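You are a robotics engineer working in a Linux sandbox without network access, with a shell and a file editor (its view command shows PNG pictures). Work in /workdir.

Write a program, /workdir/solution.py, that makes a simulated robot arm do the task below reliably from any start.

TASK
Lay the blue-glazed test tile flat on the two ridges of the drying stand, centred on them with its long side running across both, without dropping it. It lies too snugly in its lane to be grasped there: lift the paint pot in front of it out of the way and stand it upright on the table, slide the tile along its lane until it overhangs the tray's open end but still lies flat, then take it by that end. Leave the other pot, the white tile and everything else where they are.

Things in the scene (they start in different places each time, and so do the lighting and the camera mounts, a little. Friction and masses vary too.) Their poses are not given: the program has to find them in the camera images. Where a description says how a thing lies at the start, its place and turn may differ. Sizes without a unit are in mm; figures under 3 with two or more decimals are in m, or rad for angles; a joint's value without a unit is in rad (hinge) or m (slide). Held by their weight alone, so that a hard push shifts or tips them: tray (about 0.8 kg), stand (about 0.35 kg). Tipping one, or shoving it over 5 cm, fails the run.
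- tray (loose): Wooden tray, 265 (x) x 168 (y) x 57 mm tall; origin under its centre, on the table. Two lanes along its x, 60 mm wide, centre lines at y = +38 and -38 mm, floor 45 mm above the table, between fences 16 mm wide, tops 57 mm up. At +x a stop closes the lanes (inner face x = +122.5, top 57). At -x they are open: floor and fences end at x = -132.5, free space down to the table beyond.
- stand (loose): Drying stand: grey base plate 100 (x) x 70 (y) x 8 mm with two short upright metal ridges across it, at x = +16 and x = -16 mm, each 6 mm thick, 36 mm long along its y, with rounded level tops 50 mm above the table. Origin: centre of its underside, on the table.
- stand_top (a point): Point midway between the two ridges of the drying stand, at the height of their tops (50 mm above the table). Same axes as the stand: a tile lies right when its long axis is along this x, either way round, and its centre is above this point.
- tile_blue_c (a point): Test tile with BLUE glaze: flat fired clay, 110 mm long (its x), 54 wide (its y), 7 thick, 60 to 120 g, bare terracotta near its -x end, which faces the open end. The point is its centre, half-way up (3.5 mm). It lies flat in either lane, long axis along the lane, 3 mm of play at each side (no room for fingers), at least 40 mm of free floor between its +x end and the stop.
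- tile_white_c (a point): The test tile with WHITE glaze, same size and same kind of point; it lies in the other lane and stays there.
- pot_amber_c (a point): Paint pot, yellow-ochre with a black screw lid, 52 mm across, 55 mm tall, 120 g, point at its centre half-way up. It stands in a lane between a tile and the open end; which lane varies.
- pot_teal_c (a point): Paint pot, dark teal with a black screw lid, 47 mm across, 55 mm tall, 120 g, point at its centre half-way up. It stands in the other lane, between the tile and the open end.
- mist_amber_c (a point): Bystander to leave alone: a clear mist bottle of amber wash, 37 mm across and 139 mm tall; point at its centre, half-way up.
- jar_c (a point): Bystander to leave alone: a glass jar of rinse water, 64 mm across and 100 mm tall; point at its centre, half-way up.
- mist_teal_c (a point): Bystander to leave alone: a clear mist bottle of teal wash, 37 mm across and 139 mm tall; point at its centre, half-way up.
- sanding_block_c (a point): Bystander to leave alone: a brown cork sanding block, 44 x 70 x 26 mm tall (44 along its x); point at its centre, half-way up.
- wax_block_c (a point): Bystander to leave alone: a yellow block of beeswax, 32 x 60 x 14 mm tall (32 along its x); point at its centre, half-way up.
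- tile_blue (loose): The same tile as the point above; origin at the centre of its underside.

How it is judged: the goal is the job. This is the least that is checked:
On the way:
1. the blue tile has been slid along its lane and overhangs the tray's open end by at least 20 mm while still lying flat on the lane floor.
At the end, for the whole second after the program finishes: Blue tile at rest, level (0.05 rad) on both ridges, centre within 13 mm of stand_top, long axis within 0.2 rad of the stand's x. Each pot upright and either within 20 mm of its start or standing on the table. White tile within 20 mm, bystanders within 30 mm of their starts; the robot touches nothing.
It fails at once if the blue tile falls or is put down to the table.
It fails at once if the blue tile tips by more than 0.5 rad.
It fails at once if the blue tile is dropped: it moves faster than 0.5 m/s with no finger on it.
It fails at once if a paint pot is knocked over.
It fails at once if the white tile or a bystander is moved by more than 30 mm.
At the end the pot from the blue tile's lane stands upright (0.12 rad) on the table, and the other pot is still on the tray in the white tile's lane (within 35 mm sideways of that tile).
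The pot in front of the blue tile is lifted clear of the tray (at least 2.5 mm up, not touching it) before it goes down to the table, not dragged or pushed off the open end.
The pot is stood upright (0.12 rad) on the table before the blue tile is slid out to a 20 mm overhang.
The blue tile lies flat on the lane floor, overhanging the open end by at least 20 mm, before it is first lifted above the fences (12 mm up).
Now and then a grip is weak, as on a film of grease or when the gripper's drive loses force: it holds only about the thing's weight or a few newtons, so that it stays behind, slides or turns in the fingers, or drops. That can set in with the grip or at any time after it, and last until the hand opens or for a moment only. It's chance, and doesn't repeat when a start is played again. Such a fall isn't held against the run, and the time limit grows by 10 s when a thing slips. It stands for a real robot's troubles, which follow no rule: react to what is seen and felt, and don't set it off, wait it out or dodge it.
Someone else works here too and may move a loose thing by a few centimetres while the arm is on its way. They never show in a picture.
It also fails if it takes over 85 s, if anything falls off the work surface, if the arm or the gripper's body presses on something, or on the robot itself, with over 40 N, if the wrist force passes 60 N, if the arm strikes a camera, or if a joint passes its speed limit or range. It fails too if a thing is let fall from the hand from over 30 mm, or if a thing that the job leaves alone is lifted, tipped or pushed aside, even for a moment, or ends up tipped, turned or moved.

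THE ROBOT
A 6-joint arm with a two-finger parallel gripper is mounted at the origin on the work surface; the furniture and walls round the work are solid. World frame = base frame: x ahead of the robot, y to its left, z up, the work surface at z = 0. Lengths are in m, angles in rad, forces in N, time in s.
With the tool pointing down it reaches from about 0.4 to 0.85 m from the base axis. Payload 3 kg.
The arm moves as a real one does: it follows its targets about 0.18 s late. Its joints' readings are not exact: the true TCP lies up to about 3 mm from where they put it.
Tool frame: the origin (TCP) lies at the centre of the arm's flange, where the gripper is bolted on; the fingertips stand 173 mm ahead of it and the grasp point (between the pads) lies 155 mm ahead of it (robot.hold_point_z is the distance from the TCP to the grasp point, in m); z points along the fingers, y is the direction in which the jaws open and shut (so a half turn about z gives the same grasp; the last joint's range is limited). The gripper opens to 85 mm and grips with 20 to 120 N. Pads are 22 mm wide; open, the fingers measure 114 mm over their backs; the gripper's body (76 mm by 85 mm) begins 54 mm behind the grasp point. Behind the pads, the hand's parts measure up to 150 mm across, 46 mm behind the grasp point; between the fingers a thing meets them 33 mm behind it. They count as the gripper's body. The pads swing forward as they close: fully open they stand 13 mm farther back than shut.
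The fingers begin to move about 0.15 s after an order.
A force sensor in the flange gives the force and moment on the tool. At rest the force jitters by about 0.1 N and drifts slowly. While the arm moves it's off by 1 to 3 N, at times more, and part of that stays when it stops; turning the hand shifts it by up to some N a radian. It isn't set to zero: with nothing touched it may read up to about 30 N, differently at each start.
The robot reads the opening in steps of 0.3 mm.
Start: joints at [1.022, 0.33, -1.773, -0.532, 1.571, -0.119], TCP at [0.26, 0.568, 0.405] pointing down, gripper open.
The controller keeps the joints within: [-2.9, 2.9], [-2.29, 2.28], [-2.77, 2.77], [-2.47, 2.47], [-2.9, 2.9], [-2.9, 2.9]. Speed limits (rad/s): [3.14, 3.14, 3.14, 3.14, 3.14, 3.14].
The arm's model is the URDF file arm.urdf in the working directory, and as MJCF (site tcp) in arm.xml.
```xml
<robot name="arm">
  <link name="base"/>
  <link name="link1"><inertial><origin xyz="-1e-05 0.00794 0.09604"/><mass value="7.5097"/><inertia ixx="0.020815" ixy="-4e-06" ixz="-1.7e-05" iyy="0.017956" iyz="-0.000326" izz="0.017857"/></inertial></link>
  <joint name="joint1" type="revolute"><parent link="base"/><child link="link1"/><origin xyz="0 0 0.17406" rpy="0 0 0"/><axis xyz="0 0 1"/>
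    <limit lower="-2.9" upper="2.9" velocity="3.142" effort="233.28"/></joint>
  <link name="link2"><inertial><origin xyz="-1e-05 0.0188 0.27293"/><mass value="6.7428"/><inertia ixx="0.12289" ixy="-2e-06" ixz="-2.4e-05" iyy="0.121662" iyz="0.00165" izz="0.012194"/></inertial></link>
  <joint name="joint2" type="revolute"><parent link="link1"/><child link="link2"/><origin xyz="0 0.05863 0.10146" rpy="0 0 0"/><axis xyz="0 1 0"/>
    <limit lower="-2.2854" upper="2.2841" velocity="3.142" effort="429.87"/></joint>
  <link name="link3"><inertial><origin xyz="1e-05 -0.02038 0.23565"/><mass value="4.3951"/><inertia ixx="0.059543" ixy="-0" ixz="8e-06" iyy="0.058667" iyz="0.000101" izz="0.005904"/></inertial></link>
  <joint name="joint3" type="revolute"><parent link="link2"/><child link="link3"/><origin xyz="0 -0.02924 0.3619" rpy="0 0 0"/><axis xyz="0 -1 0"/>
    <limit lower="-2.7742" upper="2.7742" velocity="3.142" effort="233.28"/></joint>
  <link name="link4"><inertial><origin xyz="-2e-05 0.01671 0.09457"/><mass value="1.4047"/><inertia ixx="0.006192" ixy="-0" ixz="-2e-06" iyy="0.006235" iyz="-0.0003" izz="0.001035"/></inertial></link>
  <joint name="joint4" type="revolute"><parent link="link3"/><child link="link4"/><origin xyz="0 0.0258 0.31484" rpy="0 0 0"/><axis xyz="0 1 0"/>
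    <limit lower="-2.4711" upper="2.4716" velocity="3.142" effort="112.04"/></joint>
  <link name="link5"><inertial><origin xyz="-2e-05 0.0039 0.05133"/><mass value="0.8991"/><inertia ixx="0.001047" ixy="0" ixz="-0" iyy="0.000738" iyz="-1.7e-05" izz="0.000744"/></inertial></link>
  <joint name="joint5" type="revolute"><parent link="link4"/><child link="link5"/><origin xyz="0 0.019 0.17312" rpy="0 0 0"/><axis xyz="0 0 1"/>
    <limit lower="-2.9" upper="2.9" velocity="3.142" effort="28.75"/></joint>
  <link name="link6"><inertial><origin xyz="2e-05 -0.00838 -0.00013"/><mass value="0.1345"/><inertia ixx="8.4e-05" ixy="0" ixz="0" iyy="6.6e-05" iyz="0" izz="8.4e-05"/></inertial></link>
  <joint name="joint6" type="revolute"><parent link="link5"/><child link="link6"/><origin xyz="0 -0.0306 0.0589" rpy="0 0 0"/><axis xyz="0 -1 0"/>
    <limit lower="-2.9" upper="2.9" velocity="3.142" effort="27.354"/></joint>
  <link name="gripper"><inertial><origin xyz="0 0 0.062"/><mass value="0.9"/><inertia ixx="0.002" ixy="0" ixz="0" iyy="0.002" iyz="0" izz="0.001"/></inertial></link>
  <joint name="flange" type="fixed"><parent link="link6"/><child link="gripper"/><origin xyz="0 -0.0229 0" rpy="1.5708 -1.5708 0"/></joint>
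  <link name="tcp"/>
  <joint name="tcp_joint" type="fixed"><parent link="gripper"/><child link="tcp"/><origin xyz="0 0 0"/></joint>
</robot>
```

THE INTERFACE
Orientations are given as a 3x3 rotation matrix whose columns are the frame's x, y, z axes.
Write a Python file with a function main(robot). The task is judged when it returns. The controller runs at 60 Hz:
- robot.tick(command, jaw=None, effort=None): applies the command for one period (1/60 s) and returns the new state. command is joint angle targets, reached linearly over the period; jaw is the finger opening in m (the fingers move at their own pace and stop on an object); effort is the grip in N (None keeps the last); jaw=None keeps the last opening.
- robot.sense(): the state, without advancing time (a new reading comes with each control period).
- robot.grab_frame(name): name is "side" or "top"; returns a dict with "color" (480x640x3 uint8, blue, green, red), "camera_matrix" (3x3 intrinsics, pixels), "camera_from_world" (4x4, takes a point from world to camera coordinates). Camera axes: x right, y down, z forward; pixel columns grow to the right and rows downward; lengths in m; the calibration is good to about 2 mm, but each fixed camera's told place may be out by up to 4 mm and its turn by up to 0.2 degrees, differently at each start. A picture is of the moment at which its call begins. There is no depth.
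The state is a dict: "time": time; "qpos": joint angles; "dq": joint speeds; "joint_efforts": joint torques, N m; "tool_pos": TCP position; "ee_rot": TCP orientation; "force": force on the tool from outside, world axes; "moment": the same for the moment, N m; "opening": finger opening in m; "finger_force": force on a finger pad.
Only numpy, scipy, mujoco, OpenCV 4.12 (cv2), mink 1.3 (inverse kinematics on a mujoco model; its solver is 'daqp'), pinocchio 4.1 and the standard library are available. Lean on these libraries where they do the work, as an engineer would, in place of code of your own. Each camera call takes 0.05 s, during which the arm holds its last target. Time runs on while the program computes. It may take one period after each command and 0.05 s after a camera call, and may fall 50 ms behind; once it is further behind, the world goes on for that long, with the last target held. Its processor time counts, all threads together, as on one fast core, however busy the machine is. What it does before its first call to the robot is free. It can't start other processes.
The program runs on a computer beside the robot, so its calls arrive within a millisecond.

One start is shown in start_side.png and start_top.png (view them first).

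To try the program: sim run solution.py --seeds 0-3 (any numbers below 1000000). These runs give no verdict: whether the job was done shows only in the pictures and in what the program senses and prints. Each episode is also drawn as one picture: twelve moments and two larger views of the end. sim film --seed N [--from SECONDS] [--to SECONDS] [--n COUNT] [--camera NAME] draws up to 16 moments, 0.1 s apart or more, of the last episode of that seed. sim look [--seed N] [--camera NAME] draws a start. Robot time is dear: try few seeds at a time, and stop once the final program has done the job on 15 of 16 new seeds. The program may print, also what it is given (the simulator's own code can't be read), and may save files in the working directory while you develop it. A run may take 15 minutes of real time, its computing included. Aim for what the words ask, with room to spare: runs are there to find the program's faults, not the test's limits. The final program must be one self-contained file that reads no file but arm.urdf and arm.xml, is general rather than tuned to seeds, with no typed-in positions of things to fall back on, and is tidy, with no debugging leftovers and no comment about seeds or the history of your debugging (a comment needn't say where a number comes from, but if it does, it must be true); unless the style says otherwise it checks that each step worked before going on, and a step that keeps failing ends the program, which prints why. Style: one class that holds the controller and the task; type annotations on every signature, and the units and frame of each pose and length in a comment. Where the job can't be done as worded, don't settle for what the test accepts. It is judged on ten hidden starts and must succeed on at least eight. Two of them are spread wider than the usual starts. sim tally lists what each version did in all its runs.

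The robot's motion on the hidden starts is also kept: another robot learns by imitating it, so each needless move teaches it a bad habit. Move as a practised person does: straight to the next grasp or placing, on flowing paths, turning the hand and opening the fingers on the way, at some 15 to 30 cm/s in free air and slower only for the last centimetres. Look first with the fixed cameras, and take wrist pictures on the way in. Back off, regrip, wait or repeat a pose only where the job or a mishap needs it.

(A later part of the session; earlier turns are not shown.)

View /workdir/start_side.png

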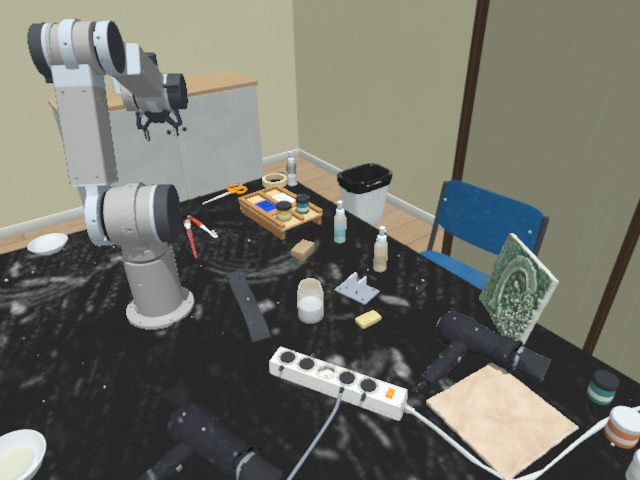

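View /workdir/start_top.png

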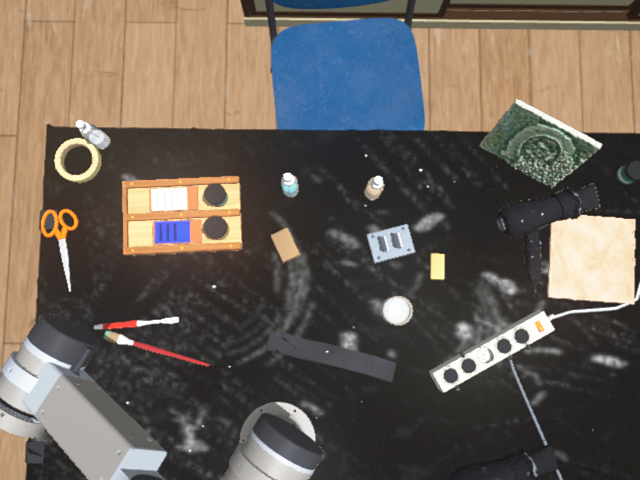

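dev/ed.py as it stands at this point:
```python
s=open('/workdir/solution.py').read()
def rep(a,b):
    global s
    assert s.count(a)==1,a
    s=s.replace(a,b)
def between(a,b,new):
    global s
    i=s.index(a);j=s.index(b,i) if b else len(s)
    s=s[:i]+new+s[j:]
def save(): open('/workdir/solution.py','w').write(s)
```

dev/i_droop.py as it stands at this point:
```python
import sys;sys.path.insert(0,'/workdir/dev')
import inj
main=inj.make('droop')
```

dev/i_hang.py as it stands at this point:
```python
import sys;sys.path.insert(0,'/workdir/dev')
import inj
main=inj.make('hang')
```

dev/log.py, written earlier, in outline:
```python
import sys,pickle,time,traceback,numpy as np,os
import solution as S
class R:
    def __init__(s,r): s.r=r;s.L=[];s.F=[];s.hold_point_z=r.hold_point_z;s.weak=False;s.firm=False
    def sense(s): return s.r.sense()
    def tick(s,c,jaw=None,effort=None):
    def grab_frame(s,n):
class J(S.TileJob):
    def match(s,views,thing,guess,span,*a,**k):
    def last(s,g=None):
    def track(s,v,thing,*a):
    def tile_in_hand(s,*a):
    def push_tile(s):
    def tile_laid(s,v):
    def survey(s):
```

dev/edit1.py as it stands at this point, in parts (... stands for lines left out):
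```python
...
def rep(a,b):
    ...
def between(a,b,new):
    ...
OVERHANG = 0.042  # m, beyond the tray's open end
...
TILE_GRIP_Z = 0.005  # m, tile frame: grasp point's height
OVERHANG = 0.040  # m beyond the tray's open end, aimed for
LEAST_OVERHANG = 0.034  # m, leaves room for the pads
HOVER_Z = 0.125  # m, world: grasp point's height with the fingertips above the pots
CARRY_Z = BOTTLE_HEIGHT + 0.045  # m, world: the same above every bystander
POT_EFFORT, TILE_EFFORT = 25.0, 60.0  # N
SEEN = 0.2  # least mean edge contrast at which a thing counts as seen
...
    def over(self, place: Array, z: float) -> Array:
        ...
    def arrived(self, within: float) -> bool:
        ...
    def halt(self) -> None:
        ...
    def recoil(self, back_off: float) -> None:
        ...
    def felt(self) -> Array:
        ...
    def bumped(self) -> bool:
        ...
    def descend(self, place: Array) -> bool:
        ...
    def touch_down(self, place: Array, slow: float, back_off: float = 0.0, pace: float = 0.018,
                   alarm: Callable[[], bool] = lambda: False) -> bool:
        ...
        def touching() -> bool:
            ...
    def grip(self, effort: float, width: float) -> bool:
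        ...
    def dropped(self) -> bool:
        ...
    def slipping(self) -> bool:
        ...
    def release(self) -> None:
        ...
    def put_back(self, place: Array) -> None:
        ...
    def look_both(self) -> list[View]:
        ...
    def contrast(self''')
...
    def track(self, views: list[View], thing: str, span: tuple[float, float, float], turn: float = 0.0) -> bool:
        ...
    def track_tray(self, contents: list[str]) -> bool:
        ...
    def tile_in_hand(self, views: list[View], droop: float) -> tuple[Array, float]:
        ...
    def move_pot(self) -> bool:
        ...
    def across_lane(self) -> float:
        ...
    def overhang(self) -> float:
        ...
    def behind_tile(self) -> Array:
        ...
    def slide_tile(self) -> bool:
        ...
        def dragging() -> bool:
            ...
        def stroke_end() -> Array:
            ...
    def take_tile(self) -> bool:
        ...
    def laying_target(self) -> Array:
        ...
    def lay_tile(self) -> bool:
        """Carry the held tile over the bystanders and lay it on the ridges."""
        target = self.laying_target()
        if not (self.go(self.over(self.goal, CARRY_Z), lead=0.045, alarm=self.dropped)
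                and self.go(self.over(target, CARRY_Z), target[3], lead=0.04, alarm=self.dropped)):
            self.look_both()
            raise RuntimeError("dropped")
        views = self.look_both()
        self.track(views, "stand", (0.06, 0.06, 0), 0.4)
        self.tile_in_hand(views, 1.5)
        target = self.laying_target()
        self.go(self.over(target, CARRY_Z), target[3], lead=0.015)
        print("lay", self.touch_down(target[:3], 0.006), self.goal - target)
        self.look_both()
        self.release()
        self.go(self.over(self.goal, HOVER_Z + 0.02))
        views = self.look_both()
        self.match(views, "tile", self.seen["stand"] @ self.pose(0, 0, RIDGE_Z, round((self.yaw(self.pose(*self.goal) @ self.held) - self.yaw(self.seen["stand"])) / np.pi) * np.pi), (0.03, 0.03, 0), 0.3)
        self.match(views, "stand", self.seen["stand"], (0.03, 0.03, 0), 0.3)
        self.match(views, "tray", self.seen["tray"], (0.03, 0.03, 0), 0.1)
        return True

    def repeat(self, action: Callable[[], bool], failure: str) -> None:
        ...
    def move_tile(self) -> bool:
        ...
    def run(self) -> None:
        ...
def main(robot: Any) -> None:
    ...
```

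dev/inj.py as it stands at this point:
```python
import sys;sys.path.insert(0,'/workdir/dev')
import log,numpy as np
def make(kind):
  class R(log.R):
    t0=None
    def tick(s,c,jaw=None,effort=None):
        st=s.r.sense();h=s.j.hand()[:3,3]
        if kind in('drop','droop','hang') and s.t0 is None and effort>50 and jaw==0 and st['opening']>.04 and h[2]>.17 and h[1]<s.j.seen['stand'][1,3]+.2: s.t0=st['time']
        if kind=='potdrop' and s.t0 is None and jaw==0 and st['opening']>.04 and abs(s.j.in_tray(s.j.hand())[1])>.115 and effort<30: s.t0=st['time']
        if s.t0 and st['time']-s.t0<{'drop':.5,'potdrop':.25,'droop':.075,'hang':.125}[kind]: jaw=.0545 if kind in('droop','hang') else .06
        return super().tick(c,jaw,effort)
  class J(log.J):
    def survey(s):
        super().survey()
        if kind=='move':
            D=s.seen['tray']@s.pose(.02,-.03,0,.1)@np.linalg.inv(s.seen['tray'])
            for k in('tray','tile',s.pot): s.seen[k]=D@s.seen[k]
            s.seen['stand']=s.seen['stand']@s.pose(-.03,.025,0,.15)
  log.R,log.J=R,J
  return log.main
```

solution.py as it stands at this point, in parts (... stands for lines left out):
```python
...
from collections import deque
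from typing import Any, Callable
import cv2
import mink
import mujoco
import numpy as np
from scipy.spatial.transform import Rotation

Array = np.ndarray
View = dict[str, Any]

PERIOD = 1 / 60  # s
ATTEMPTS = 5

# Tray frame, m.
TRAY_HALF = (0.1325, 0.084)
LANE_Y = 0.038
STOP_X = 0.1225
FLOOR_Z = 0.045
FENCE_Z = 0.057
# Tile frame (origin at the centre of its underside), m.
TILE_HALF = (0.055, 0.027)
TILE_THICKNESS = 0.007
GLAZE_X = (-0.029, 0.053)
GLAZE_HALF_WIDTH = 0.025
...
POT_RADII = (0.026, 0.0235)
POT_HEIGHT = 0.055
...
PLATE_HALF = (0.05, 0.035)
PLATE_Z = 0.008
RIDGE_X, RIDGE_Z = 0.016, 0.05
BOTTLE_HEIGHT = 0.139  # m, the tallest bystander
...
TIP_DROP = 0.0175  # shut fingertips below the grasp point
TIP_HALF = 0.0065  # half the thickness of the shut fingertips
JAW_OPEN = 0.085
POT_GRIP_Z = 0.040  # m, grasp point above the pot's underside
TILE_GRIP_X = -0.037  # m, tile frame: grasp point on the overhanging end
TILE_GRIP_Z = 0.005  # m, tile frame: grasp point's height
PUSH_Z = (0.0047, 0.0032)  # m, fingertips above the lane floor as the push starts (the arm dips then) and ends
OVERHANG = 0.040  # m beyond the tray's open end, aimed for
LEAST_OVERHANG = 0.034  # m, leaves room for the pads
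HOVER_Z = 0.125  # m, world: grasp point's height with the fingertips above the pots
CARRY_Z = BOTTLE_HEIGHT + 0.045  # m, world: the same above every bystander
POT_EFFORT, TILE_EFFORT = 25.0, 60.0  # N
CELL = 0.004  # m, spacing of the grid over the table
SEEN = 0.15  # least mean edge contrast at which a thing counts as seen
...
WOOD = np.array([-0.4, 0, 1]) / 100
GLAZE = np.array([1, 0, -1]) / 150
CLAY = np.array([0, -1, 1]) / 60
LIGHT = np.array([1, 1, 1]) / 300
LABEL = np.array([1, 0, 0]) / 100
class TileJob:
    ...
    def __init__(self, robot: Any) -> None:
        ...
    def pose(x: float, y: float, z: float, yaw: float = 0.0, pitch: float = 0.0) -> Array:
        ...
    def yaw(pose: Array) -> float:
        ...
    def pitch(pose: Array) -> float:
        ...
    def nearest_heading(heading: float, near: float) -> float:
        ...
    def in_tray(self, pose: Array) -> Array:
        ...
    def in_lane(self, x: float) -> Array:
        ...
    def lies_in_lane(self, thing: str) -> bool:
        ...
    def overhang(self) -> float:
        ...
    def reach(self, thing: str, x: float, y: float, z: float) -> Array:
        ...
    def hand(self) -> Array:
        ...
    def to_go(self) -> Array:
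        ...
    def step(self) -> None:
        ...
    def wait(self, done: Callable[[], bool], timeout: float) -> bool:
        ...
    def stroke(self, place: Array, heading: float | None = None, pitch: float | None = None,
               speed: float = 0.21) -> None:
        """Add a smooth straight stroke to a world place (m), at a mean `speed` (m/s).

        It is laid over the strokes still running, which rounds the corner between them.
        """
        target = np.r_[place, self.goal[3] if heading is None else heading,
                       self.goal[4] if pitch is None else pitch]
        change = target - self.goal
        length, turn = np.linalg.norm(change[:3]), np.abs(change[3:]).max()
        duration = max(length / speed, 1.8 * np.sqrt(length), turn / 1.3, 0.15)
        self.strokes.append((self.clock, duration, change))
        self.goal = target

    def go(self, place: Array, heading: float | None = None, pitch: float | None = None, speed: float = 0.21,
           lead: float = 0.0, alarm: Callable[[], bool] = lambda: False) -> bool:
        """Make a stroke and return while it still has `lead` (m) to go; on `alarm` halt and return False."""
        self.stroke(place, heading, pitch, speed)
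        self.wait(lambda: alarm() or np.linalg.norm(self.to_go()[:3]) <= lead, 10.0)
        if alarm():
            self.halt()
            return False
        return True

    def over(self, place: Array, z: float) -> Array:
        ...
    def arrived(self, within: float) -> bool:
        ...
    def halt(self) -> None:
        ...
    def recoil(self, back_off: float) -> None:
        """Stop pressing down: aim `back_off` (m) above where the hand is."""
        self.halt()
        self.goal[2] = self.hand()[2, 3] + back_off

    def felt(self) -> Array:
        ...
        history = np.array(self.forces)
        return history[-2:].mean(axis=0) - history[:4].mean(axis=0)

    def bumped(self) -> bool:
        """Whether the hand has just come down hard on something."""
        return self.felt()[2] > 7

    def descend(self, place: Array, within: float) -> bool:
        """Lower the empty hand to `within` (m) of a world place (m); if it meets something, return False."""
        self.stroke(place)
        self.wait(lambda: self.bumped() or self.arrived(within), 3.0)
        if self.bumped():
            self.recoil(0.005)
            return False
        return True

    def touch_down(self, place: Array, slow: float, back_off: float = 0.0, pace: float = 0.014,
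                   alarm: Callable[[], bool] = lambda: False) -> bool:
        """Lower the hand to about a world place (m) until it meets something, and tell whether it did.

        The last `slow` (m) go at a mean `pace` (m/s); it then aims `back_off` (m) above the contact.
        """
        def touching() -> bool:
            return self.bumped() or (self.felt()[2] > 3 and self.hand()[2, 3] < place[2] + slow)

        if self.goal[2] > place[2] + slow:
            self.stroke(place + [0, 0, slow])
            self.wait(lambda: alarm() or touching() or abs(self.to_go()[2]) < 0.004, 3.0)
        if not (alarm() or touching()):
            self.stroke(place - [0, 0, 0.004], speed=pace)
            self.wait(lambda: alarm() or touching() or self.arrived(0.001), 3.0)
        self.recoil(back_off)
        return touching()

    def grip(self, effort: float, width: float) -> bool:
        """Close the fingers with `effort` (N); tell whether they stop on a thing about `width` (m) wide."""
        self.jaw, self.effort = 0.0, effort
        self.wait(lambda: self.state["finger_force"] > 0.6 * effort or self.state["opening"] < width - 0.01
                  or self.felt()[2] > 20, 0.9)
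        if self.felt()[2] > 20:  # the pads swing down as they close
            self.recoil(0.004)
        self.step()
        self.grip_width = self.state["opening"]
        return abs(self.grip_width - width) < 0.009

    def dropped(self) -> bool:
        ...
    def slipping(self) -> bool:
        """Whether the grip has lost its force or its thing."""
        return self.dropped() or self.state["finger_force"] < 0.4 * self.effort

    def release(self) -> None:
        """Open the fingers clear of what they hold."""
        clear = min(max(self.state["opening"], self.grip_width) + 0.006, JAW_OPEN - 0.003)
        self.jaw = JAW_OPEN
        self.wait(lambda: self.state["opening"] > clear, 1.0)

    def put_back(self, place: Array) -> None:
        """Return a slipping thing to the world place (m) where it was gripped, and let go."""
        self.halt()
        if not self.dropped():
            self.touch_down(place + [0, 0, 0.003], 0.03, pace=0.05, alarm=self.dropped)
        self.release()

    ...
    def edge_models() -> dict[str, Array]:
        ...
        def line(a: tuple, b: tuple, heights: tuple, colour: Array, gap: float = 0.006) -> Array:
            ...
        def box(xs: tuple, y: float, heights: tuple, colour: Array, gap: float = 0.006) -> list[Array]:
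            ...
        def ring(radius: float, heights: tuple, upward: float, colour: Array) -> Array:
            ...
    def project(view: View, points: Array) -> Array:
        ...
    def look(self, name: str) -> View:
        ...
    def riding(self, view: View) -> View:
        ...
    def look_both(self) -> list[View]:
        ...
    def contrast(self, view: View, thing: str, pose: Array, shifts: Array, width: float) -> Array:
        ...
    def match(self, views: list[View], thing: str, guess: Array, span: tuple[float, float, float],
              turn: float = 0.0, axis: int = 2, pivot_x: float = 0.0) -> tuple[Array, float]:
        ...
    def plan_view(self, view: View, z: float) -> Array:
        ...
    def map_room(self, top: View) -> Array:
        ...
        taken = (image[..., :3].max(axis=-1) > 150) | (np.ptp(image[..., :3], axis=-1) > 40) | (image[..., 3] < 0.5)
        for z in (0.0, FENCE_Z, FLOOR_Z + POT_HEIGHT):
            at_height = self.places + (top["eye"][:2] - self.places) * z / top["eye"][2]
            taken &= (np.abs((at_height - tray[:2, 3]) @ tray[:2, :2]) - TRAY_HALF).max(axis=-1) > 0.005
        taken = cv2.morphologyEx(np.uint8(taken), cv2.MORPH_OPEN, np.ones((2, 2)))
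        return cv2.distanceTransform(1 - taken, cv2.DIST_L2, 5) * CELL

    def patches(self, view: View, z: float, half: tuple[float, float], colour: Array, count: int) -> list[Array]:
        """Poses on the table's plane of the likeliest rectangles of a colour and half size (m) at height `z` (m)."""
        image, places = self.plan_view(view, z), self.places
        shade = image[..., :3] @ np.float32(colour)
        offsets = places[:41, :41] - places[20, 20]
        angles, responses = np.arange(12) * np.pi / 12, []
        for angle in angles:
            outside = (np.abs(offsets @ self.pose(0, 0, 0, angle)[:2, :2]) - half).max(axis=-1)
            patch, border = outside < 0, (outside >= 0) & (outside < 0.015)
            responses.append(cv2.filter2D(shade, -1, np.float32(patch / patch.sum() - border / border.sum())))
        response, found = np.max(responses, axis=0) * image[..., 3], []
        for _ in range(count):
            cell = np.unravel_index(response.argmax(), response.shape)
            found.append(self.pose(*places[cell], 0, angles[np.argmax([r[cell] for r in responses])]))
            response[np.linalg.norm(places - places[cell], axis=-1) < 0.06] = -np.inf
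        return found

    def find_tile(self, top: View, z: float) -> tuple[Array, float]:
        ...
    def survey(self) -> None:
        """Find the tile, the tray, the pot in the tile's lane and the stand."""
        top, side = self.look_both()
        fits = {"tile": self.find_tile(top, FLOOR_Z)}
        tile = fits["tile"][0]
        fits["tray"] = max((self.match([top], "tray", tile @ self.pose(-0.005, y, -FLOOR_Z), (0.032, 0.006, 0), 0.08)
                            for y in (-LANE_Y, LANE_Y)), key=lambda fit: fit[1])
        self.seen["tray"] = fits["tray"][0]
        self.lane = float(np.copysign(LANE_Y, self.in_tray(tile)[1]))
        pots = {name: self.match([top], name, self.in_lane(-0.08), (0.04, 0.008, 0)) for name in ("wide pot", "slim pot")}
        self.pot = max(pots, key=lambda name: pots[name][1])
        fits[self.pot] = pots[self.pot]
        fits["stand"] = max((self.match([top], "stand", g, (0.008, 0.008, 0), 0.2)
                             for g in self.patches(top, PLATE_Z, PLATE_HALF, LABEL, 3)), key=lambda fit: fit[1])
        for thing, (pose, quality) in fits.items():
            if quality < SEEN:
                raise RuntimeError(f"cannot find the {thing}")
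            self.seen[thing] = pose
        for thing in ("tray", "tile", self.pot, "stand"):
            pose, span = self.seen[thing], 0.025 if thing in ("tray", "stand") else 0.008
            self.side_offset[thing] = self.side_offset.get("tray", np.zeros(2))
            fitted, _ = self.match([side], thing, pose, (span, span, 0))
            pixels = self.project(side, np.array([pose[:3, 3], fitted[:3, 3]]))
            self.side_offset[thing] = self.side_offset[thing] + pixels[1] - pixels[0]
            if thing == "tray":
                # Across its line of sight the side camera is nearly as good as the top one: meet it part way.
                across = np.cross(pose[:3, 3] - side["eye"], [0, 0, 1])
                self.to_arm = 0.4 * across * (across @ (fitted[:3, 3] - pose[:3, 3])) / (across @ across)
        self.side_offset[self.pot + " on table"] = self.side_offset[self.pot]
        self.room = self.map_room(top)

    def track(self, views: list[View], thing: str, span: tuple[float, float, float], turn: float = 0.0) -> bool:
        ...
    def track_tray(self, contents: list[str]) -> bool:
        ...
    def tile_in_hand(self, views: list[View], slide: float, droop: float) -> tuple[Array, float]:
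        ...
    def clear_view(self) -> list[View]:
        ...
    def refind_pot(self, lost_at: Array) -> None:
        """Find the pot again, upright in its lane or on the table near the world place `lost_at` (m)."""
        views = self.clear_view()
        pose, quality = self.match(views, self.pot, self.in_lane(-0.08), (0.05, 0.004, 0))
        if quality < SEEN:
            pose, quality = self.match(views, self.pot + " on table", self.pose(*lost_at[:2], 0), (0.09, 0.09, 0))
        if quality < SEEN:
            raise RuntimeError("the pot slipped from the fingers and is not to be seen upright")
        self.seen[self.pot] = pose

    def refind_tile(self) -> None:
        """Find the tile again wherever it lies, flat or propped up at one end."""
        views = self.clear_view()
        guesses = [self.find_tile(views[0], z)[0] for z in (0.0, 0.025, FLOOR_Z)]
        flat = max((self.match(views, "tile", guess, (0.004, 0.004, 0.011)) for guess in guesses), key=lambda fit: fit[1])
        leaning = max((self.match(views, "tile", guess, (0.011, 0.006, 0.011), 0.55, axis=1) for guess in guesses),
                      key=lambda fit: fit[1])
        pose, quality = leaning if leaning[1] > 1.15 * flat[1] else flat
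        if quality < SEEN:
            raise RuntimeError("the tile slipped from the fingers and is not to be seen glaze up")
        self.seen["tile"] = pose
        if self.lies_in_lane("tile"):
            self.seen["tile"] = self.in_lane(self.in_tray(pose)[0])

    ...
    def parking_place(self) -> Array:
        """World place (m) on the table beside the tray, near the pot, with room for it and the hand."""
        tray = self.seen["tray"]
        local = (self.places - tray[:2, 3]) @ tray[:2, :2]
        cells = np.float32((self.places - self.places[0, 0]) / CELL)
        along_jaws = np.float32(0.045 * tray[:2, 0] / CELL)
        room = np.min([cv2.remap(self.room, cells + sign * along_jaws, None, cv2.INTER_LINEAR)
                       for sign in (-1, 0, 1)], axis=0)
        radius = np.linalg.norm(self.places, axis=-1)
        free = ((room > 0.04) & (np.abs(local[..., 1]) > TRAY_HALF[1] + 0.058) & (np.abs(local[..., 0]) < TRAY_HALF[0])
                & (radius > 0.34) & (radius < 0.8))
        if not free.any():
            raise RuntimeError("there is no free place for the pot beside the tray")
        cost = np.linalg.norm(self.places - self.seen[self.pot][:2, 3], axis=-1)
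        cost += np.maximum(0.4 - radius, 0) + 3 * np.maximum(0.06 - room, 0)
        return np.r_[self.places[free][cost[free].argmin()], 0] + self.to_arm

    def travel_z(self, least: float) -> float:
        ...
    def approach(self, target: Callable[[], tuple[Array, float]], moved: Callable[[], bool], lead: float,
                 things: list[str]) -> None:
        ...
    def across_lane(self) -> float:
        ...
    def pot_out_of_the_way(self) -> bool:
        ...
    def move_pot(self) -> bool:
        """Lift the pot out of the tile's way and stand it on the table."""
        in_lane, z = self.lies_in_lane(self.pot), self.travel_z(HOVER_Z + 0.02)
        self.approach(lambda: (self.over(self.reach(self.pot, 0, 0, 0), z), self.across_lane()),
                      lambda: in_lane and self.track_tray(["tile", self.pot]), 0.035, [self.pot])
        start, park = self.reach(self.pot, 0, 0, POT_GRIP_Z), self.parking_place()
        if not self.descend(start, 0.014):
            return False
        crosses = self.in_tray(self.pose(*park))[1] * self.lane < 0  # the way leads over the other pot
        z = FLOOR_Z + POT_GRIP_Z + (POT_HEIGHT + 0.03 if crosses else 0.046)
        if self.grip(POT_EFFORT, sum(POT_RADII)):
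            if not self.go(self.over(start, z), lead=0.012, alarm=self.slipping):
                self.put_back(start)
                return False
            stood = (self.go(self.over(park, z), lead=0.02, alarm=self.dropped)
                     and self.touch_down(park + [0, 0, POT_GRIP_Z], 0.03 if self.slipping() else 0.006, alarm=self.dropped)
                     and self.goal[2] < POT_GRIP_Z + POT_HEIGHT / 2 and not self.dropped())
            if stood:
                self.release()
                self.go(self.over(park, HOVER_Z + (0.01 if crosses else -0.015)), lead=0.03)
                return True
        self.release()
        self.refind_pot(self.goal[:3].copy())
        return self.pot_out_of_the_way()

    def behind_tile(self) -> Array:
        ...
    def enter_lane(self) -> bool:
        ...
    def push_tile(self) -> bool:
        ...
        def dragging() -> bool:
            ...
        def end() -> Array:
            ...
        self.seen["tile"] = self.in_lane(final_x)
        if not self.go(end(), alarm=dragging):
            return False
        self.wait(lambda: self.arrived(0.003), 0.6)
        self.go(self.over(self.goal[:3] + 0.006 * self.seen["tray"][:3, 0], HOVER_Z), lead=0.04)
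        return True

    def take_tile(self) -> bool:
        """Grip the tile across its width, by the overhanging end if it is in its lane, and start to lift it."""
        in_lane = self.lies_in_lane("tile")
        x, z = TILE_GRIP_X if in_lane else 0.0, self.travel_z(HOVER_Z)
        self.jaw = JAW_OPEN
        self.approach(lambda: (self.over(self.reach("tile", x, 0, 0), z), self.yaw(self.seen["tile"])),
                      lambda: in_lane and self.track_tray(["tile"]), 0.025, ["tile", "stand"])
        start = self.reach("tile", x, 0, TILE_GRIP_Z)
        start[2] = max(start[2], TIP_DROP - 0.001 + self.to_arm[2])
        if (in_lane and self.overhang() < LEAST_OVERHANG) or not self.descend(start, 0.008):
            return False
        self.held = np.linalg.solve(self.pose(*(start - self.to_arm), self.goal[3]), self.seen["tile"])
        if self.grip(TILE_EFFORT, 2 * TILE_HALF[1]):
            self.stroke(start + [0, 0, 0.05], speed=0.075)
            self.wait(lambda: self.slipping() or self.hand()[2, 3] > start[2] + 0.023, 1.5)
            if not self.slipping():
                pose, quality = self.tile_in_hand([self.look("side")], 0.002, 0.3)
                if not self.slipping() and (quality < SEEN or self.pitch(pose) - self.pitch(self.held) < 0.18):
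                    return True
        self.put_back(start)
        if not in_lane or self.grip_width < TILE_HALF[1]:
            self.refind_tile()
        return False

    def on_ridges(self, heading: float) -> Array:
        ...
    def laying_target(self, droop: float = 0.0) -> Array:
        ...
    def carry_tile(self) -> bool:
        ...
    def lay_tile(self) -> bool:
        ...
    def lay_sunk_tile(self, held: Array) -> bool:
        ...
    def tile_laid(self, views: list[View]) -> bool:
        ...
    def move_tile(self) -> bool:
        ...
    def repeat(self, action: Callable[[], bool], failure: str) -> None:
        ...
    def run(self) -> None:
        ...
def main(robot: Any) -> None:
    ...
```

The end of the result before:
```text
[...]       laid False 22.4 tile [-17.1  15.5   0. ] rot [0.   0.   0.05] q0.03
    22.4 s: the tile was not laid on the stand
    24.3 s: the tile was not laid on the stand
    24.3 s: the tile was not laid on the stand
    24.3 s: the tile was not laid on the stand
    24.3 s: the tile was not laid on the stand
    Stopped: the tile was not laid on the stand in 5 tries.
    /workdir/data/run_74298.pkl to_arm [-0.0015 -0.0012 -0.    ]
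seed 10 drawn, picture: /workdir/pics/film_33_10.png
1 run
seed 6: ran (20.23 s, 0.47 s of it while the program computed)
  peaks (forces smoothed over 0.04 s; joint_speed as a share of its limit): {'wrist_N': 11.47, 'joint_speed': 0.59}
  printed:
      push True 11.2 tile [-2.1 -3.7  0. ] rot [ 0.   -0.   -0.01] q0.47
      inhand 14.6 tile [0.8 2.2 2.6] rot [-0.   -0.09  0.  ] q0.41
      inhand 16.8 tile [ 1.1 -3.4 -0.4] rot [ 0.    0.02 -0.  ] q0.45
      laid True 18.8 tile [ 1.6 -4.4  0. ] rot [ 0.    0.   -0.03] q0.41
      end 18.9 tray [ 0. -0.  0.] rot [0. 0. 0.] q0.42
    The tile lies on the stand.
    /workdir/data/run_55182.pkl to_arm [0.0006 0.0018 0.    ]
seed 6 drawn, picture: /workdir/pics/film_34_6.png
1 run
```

```bash
cd /workdir; dev/s "frames(74298,list(range(4,8))+list(range(15,26)),sc=2.2,mask=False);plot(74298,3,31)
d=pickle.load(open('data/run_74298.pkl','rb'))
for m in d['M']:
  if 20<m[0] and m[2]=='tile': print('%.1f'%m[0],m[1],m[4][:3,3],m[4][2,:3],m[5])
for s in d['L'][-22:]: print('%.2f'%s['time'],s['tool_pos']-[0,0,.1547],s['tgt'],s['force'])"
```

View /workdir/pics/z2.png

View /workdir/pics/film_33_10.png

```text
22.0 ['top'] [ 0.546 -0.21   0.   ] [0. 0. 1.] 0.4762894809246063
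22.0 ['top'] [ 0.541 -0.187  0.   ] [0. 0. 1.] 0.4359203577041626
22.0 ['top'] [ 0.542 -0.208  0.025] [0. 0. 1.] 0.4613129198551178
22.0 ['top'] [ 0.537 -0.184  0.025] [0. 0. 1.] 0.4180271327495575
22.0 ['top'] [ 0.538 -0.206  0.045] [0. 0. 1.] 0.4255724847316742
22.0 ['top'] [ 0.534 -0.183  0.045] [0. 0. 1.] 0.3873008191585541
22.0 ['top', 'side'] [ 0.546 -0.21   0.   ] [0. 0. 1.] 0.43674150109291077
22.0 ['top', 'side'] [ 0.542 -0.208  0.024] [0. 0. 1.] 0.2394872009754181
22.0 ['top', 'side'] [ 0.54  -0.207  0.034] [0. 0. 1.] 0.22138410806655884
22.2 ['top', 'side'] [ 0.546 -0.211  0.   ] [-0.027  0.     1.   ] 0.44210806488990784
22.2 ['top', 'side'] [ 0.545 -0.21   0.009] [-0.229  0.     0.973] 0.3148934841156006
22.3 ['top', 'side'] [ 0.54  -0.207  0.029] [0.098 0.    0.995] 0.24015437066555023
22.4 ['top', 'side'] [ 0.54  -0.359  0.05 ] [0. 0. 1.] 0.027052300050854683
23.98 [ 0.547 -0.187  0.184] [ 0.545 -0.21   0.178 -1.373  0.   ] [4.87  8.271 4.827]
24.00 [ 0.547 -0.19   0.184] [ 0.544 -0.21   0.175 -1.374  0.   ] [5.018 8.003 5.318]
24.02 [ 0.547 -0.192  0.184] [ 0.544 -0.211  0.173 -1.375  0.   ] [5.323 7.684 5.666]
24.03 [ 0.546 -0.194  0.183] [ 0.544 -0.211  0.17  -1.376  0.   ] [5.46  7.563 5.562]
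24.05 [ 0.546 -0.196  0.182] [ 0.544 -0.212  0.167 -1.376  0.   ] [5.032 6.623 4.893]
24.07 [ 0.545 -0.198  0.181] [ 0.544 -0.212  0.163 -1.377  0.   ] [4.513 6.956 5.159]
24.08 [ 0.545 -0.2    0.18 ] [ 0.544 -0.212  0.159 -1.377  0.   ] [4.306 8.333 4.782]
24.10 [ 0.545 -0.201  0.179] [ 0.544 -0.212  0.155 -1.377  0.   ] [4.784 7.651 5.872]
24.12 [ 0.545 -0.203  0.178] [ 0.544 -0.212  0.151 -1.377  0.   ] [4.599 8.583 5.883]
24.13 [ 0.545 -0.204  0.177] [ 0.544 -0.212  0.147 -1.377  0.   ] [4.152 8.401 5.028]
24.15 [ 0.545 -0.205  0.175] [ 0.544 -0.212  0.142 -1.377  0.   ] [4.561 7.904 5.281]
24.17 [ 0.546 -0.207  0.174] [ 0.544 -0.212  0.137 -1.377  0.   ] [5.334 8.256 5.201]
24.18 [ 0.546 -0.208  0.172] [ 0.544 -0.212  0.132 -1.377  0.   ] [5.525 7.961 6.077]
24.20 [ 0.546 -0.208  0.17 ] [ 0.544 -0.212  0.127 -1.377  0.   ] [4.485 7.545 6.764]
24.22 [ 0.546 -0.209  0.167] [ 0.544 -0.212  0.122 -1.377  0.   ] [5.021 7.633 6.807]
24.23 [ 0.546 -0.21   0.164] [ 0.544 -0.212  0.116 -1.377  0.   ] [4.533 8.682 6.439]
24.25 [ 0.546 -0.21   0.16 ] [ 0.544 -0.212  0.111 -1.377  0.   ] [4.643 7.704 6.644]
24.27 [ 0.547 -0.211  0.156] [ 0.544 -0.212  0.105 -1.377  0.   ] [5.509 7.057 6.998]
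24.28 [ 0.547 -0.211  0.152] [ 0.544 -0.212  0.1   -1.377  0.   ] [6.939 6.626 6.265]
24.30 [ 0.547 -0.211  0.148] [ 0.544 -0.212  0.094 -1.377  0.   ] [5.989 7.333 6.452]
24.32 [ 0.547 -0.212  0.144] [ 0.544 -0.212  0.089 -1.377  0.   ] [6.298 6.936 6.323]
24.33 [ 0.547 -0.212  0.141] [ 0.544 -0.212  0.083 -1.377  0.   ] [  2.06    7.807 100.762]
```

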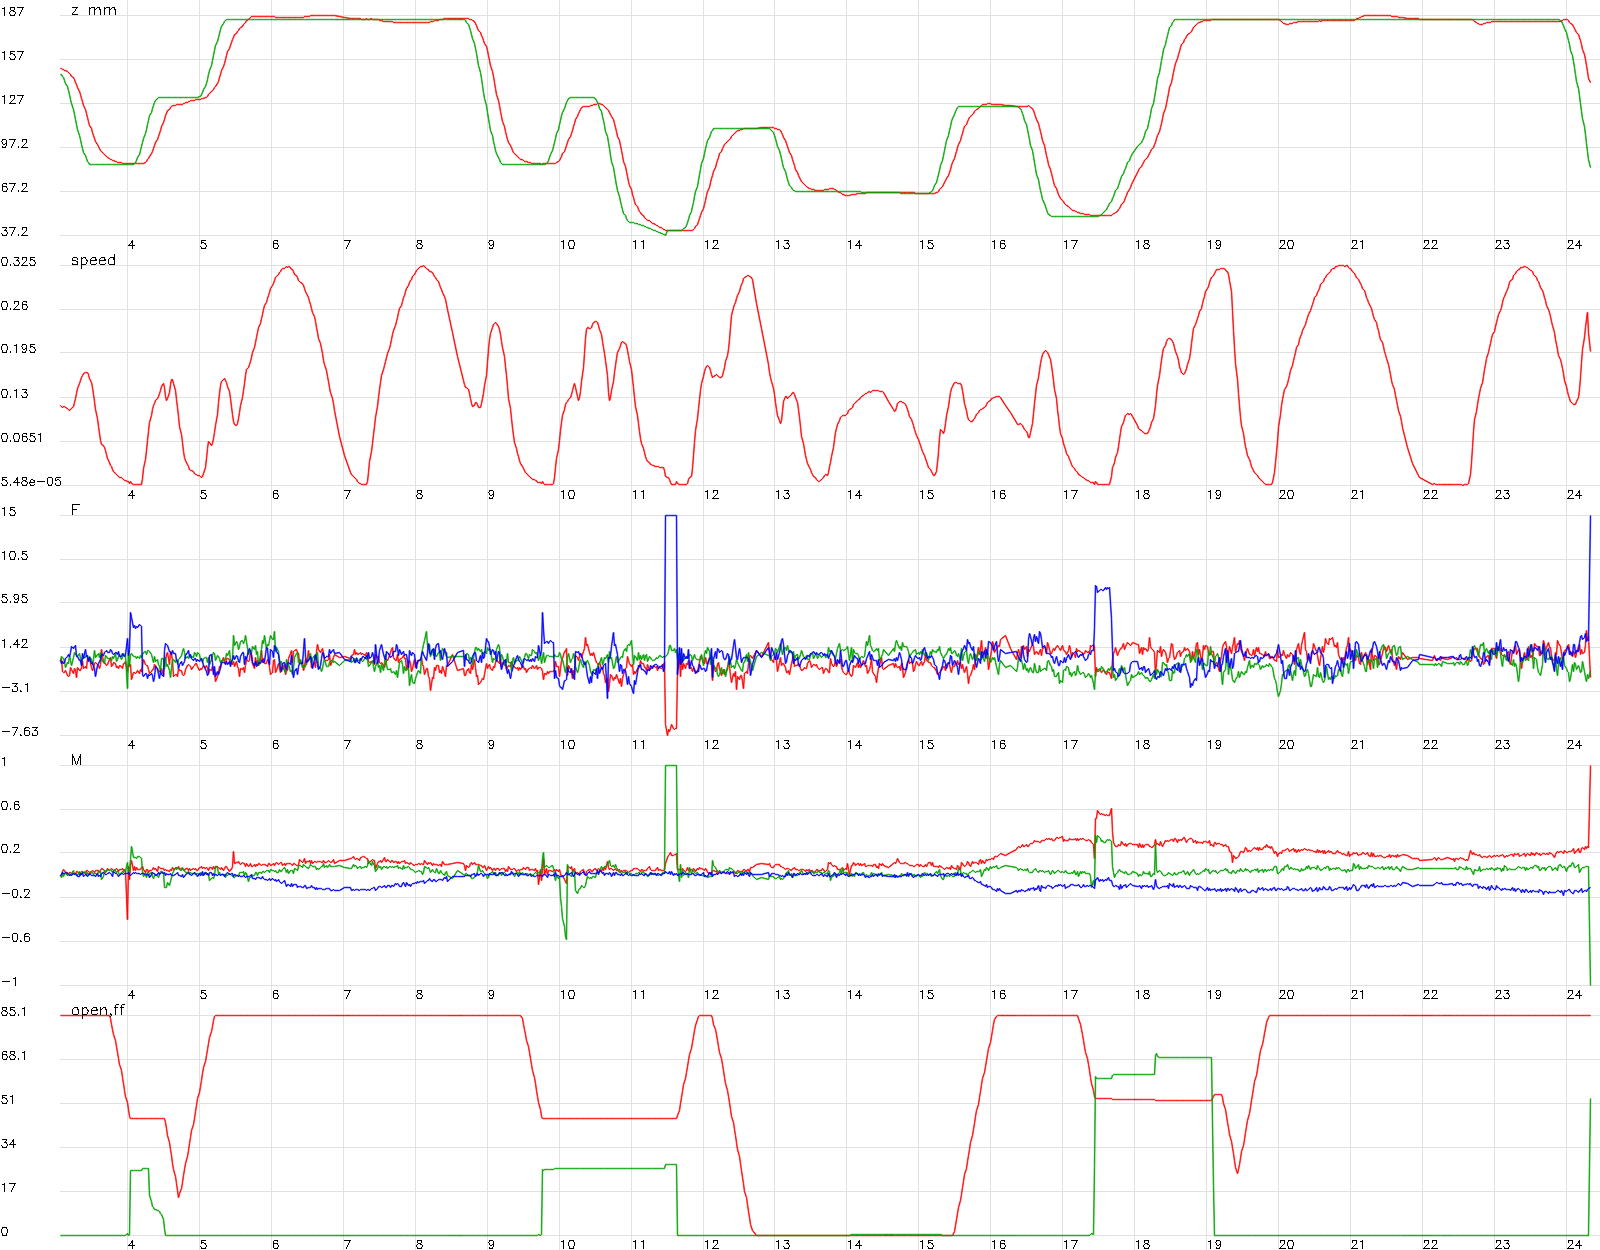

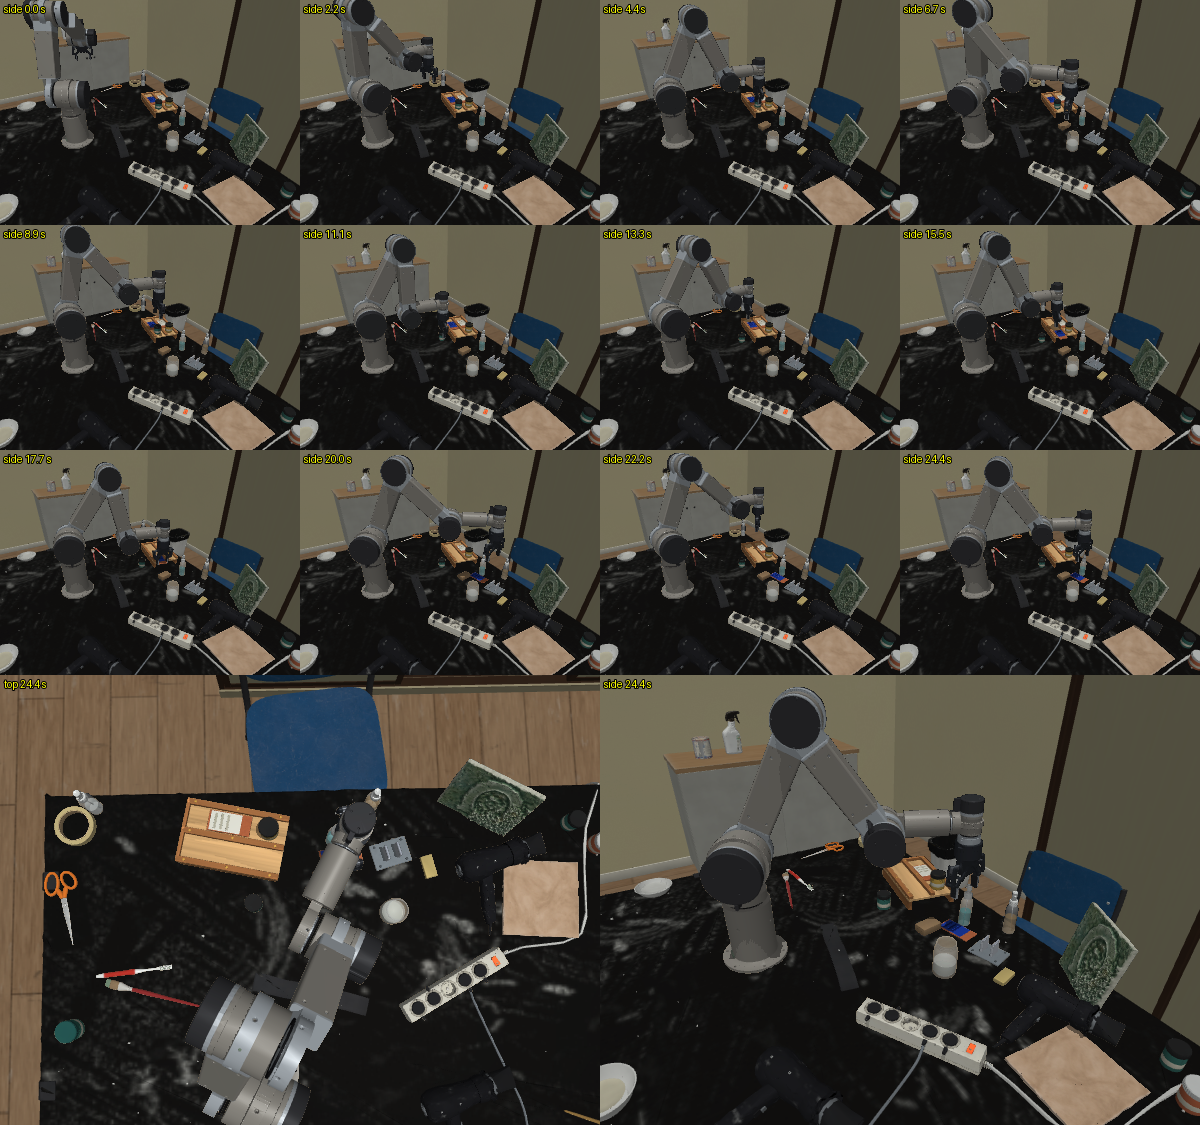

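```bash
cd /workdir; cat > dev/edit8.py <<'E'
from ed import *
between('    def descend(self','    def touch_down','''    def descend(self, place: Array, within: float, speed: float = FREE_SPEED) -> bool:
        """Lower the empty hand to `within` (m) of a world place (m); if it meets something, back off and say False."""
        self.stroke(place, speed=speed)
        self.wait(lambda: self.bumped() or self.arrived(within), 6.0)
        if not self.bumped():
            return True
        self.recoil(0.005)
        self.go(self.goal[:3] + [0, 0, 0.03])
        return False

''')
s_=__import__('ed');s_.s=s_.s.replace('speed: float = 0.21','speed: float = FREE_SPEED')
rep('ATTEMPTS = 5\n','ATTEMPTS = 5\nFREE_SPEED = 0.21  # m/s, mean speed of a stroke in free air\n')
rep('< 0.4 * self.effort','< 0.6 * self.effort')
rep('> 0.6 * effort or','> 0.8 * effort or')
rep('''        self.halt()
        if not self.dropped():
            self.touch_down(place''','''        self.recoil(0.0)
        if not self.dropped():
            self.touch_down(place''')
rep('''    def put_back(self''','''    def lift_off(self, z: float, height: float, speed: float = FREE_SPEED) -> bool:
        """Start lifting to the world height `z` (m); tell whether the grip holds for the first `height` (m)."""
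        checked_at = self.goal[2] + height
        self.stroke(self.over(self.goal, z), speed=speed)
        return self.wait(lambda: self.slipping() or self.hand()[2, 3] > checked_at, 2.0) and not self.slipping()

    def put_back(self''')
rep('if not self.go(self.over(start, z), lead=0.012, alarm=self.slipping):','if not self.lift_off(z, z - start[2] - 0.026):')
between('        if self.grip(TILE_EFFORT','        self.put_back(start)\n        if not in_lane','''        if self.grip(TILE_EFFORT, 2 * TILE_HALF[1]) and self.lift_off(start[2] + 0.05, 0.023, speed=0.075):
            pose, quality = self.tile_in_hand([self.look("side")], 0.002, 0.3)
            if not self.slipping() and (quality < SEEN or self.pitch(pose) - self.pitch(self.held) < 0.18):
                return True
''')
rep('TILE_GRIP_X if in_lane else 0.0,','TILE_GRIP_X if in_lane else self.free_grip_x(),')
rep('''        if (in_lane and self.overhang() < LEAST_OVERHANG) or not self.descend(start, 0.008):
            return False
''','''        if in_lane and self.overhang() < LEAST_OVERHANG:
            return False
        if not self.descend(start, 0.008, FREE_SPEED if in_lane else 0.05):
            return False
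''')
rep('''    def take_tile(self''','''    def free_grip_x(self) -> float:
        """Where (m, tile frame) to grip a tile that has fallen, with the hand clear of the things round it."""
        tile, xs = self.seen["tile"], TILE_GRIP_X * np.array([0, 0.5, -0.5, 1, -1])
        if tile[2, 3] > FLOOR_Z / 2:
            return 0.0
        hand = np.dstack(np.meshgrid(xs, [-0.06, -0.04, 0.04, 0.06])) @ tile[:2, :2].T + tile[:2, 3]
        room = np.minimum(self.room_at(hand).min(axis=0), 0.03)
        if room.max() < 0.01:
            raise RuntimeError("the tile slipped from the fingers and lies too close to other things to be gripped")
        return float(xs[room.argmax()])

    def take_tile(self''')
between('        cells = np.float32((self.places','        radius = np.linalg.norm(self.places','''        room = np.min([self.room_at(self.places + along * tray[:2, 0]) for along in (-0.045, 0, 0.045)], axis=0)
''')
rep('''    def patches(self''','''    def room_at(self, places: Array) -> Array:
        """Free room (m) round each of a 2-D array of world x, y (m)."""
        return cv2.remap(self.room, np.float32((places - self.places[0, 0]) / CELL), None, cv2.INTER_LINEAR)

    def patches(self''')
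between('        views = self.clear_view()\n        pose, quality = self.match(views, self.pot, self.in_lane','        if quality < SEEN:\n            raise RuntimeError("the pot','''        self.go(self.over(self.goal, HOVER_Z + 0.02))
        pose, quality = self.match(self.look_both(), self.pot, self.in_lane(-0.08), (0.05, 0.004, 0))
        if quality < 0.2:
            views = self.clear_view()
            pose, quality = self.match(views, self.pot, self.in_lane(-0.08), (0.05, 0.004, 0))
            if quality < SEEN:
                pose, quality = self.match(views, self.pot + " on table", self.pose(*lost_at[:2], 0), (0.09, 0.09, 0))
''')
save()
E
python dev/edit8.py
dev/s "
import glob
for f in glob.glob('data/run_*'):
  L=pickle.load(open(f,'rb'))['L'];ff=np.array([s['finger_force'] for s in L])
  print(f,[(round(L[k]['time'],2),round(ff[k])) for k in range(3,len(L)) if ff[k]>65>ff[k-1]])
"
sed -i "s/'droop':.075/'droop':.095/; s/'hang':.125/'hang':1.0/; s/jaw=.0545 if kind in('droop','hang') else .06/jaw={'droop':.0545,'hang':.0538}.get(kind,.06)/" dev/inj.py
sim run dev/i_droop.py --seeds 5; sim run dev/i_hang.py --seeds 4
```

```text
data/run_5857.pkl []
data/run_55182.pkl []
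data/run_74298.pkl [(18.29, 69)]
data/run_40.pkl []
data/run_53104.pkl [(23.96, 65)]
data/run_61612.pkl [(17.14, 65)]
data/run_89979.pkl []
data/run_11611.pkl [(16.27, 67)]
data/run_62236.pkl []
data/run_84117.pkl []
data/run_27524.pkl []
data/run_21970.pkl []
seed 5: ran (17.23 s, 0.43 s of it while the program computed)
  peaks (forces smoothed over 0.04 s; joint_speed as a share of its limit): {'wrist_N': 26.35, 'joint_speed': 0.54}
  printed:
      push True 8.0 tile [-1.1 -4.2  0. ] rot [ 0.    0.   -0.01] q0.47
      inhand 11.4 tile [ 1.2  0.6 -1.6] rot [ 0.   -0.02  0.  ] q0.42
      WEAK 13.28 [ 0.3917 -0.2021  0.183 ] open 54.2
      weak over 13.37 [ 0.3894 -0.2274  0.1835] open 53.5
      inhand 13.8 tile [ 2.1 -0.5 -3.1] rot [-0.    0.01 -0.  ] q0.42
      laid True 15.8 tile [ 1.1 -1.6  0. ] rot [ 0.    0.   -0.05] q0.40
      end 15.9 tray [ 0. -0.  0.] rot [0. 0. 0.] q0.54
    The tile lies on the stand.
    /workdir/data/run_21970.pkl to_arm [-0.0015  0.0019  0.    ]
seed 5 drawn, picture: /workdir/pics/film_35_5.png
1 run
seed 4: ran (18.13 s, 0.4 s of it while the program computed)
  peaks (forces smoothed over 0.04 s; joint_speed as a share of its limit): {'wrist_N': 11.81, 'joint_speed': 0.7}
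  printed:
      push True 8.1 tile [-1.6 -3.2  0. ] rot [ 0.    0.   -0.01] q0.46
      inhand 11.5 tile [-0.7  0.  -1.1] rot [-0.    0.02 -0.  ] q0.40
      inhand 13.9 tile [4.6 1.1 0.5] rot [ 0.   -0.09 -0.  ] q0.42
      laid True 16.8 tile [2.7 0.5 0. ] rot [ 0.    0.   -0.06] q0.39
      end 16.8 tray [ 0. -0.  0.] rot [0. 0. 0.] q0.40
    The tile lies on the stand.
    /workdir/data/run_84117.pkl to_arm [0.0002 0.0016 0.    ]
seed 4 drawn, picture: /workdir/pics/film_36_4.png
1 run
```

```bash
cd /workdir; cat > dev/tilt.py <<'E'
import sys;sys.path.insert(0,'/workdir/dev')
import log,numpy as np
S=log.S
def make(th):
  class J(log.J):
    done=False
    def descend(s,place,within,*a):
        if abs(place[2]-.05)<.002 and not s.done:
            sg=np.cos(s.goal[3]-s.yaw(s.seen['tile']))
            s.go(s.goal[:3]-.0*s.seen['tile'][:3,0],pitch=-th*np.sign(sg));place=place+[0,0,.002]
        return super().descend(place,within,*a)
    def take_tile(s):
        r=super().take_tile()
        if r and not s.done:
            s.done=True;s.go(s.over(s.goal,S.CARRY_Z));s.go(s.goal[:3],pitch=0.)
        return r
    def tile_in_hand(s,v,slide,droop):
        r=super().tile_in_hand(v,slide,droop)
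        return (r[0],0) if droop==.3 else r
  log.J=J;return log.main
E
for k in 35 75; do printf "import sys;sys.path.insert(0,'/workdir/dev')\nimport tilt\nmain=tilt.make(.$k)\n" > dev/t_$k.py; done;  sim run dev/t_35.py --seeds 7; sim run dev/t_75.py --seeds 6
```

```text
seed 7: ran (18.11 s, 0.47 s of it while the program computed)
  peaks (forces smoothed over 0.04 s; joint_speed as a share of its limit): {'wrist_N': 20.55, 'joint_speed': 0.54}
  printed:
      push True 8.8 tile [ 1.1 -3.2 -0. ] rot [-0.    0.   -0.02] q0.45
      inhand 12.5 tile [-3.   5.6 -1.7] rot [-0.   -0.03 -0.  ] q0.31
      inhand 14.1 tile [ -3.   -2.1 -15.2] rot [-0.    0.35 -0.  ] q0.34
      inhand 14.1 tile [-1.1  3.4  8.2] rot [-0.   -0.03 -0.  ] q0.23
      laid True 16.7 tile [ 0.  -1.1  0. ] rot [ 0.    0.   -0.04] q0.40
      end 16.7 tray [ 0. -0.  0.] rot [0. 0. 0.] q0.39
    The tile lies on the stand.
    /workdir/data/run_40.pkl to_arm [-0.0021  0.0002 -0.    ]
seed 7 drawn, picture: /workdir/pics/film_37_7.png
1 run
seed 6: ran (19.17 s, 0.41 s of it while the program computed)
  peaks (forces smoothed over 0.04 s; joint_speed as a share of its limit): {'wrist_N': 30.63, 'joint_speed': 0.54}
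  printed:
      push True 8.3 tile [-1.6 -3.2  0. ] rot [-0.  0.  0.] q0.47
      inhand 11.8 tile [-3.7  1.3  2.2] rot [ 0.   -0.12 -0.  ] q0.09
      inhand 14.3 tile [-13.4  -3.4 -22.5] rot [ 0.    0.76 -0.  ] q0.25
      inhand 14.4 tile [-7.7  7.7  2.1] rot [-0.  0. -0.] q0.05
      laid True 17.8 tile [ 4.4 -1.6  0. ] rot [ 0.  0. -0.] q0.43
      end 17.8 tray [ 0. -0.  0.] rot [0. 0. 0.] q0.42
    The tile lies on the stand.
    /workdir/data/run_55182.pkl to_arm [0.0006 0.0013 0.    ]
seed 6 drawn, picture: /workdir/pics/film_38_6.png
1 run
```

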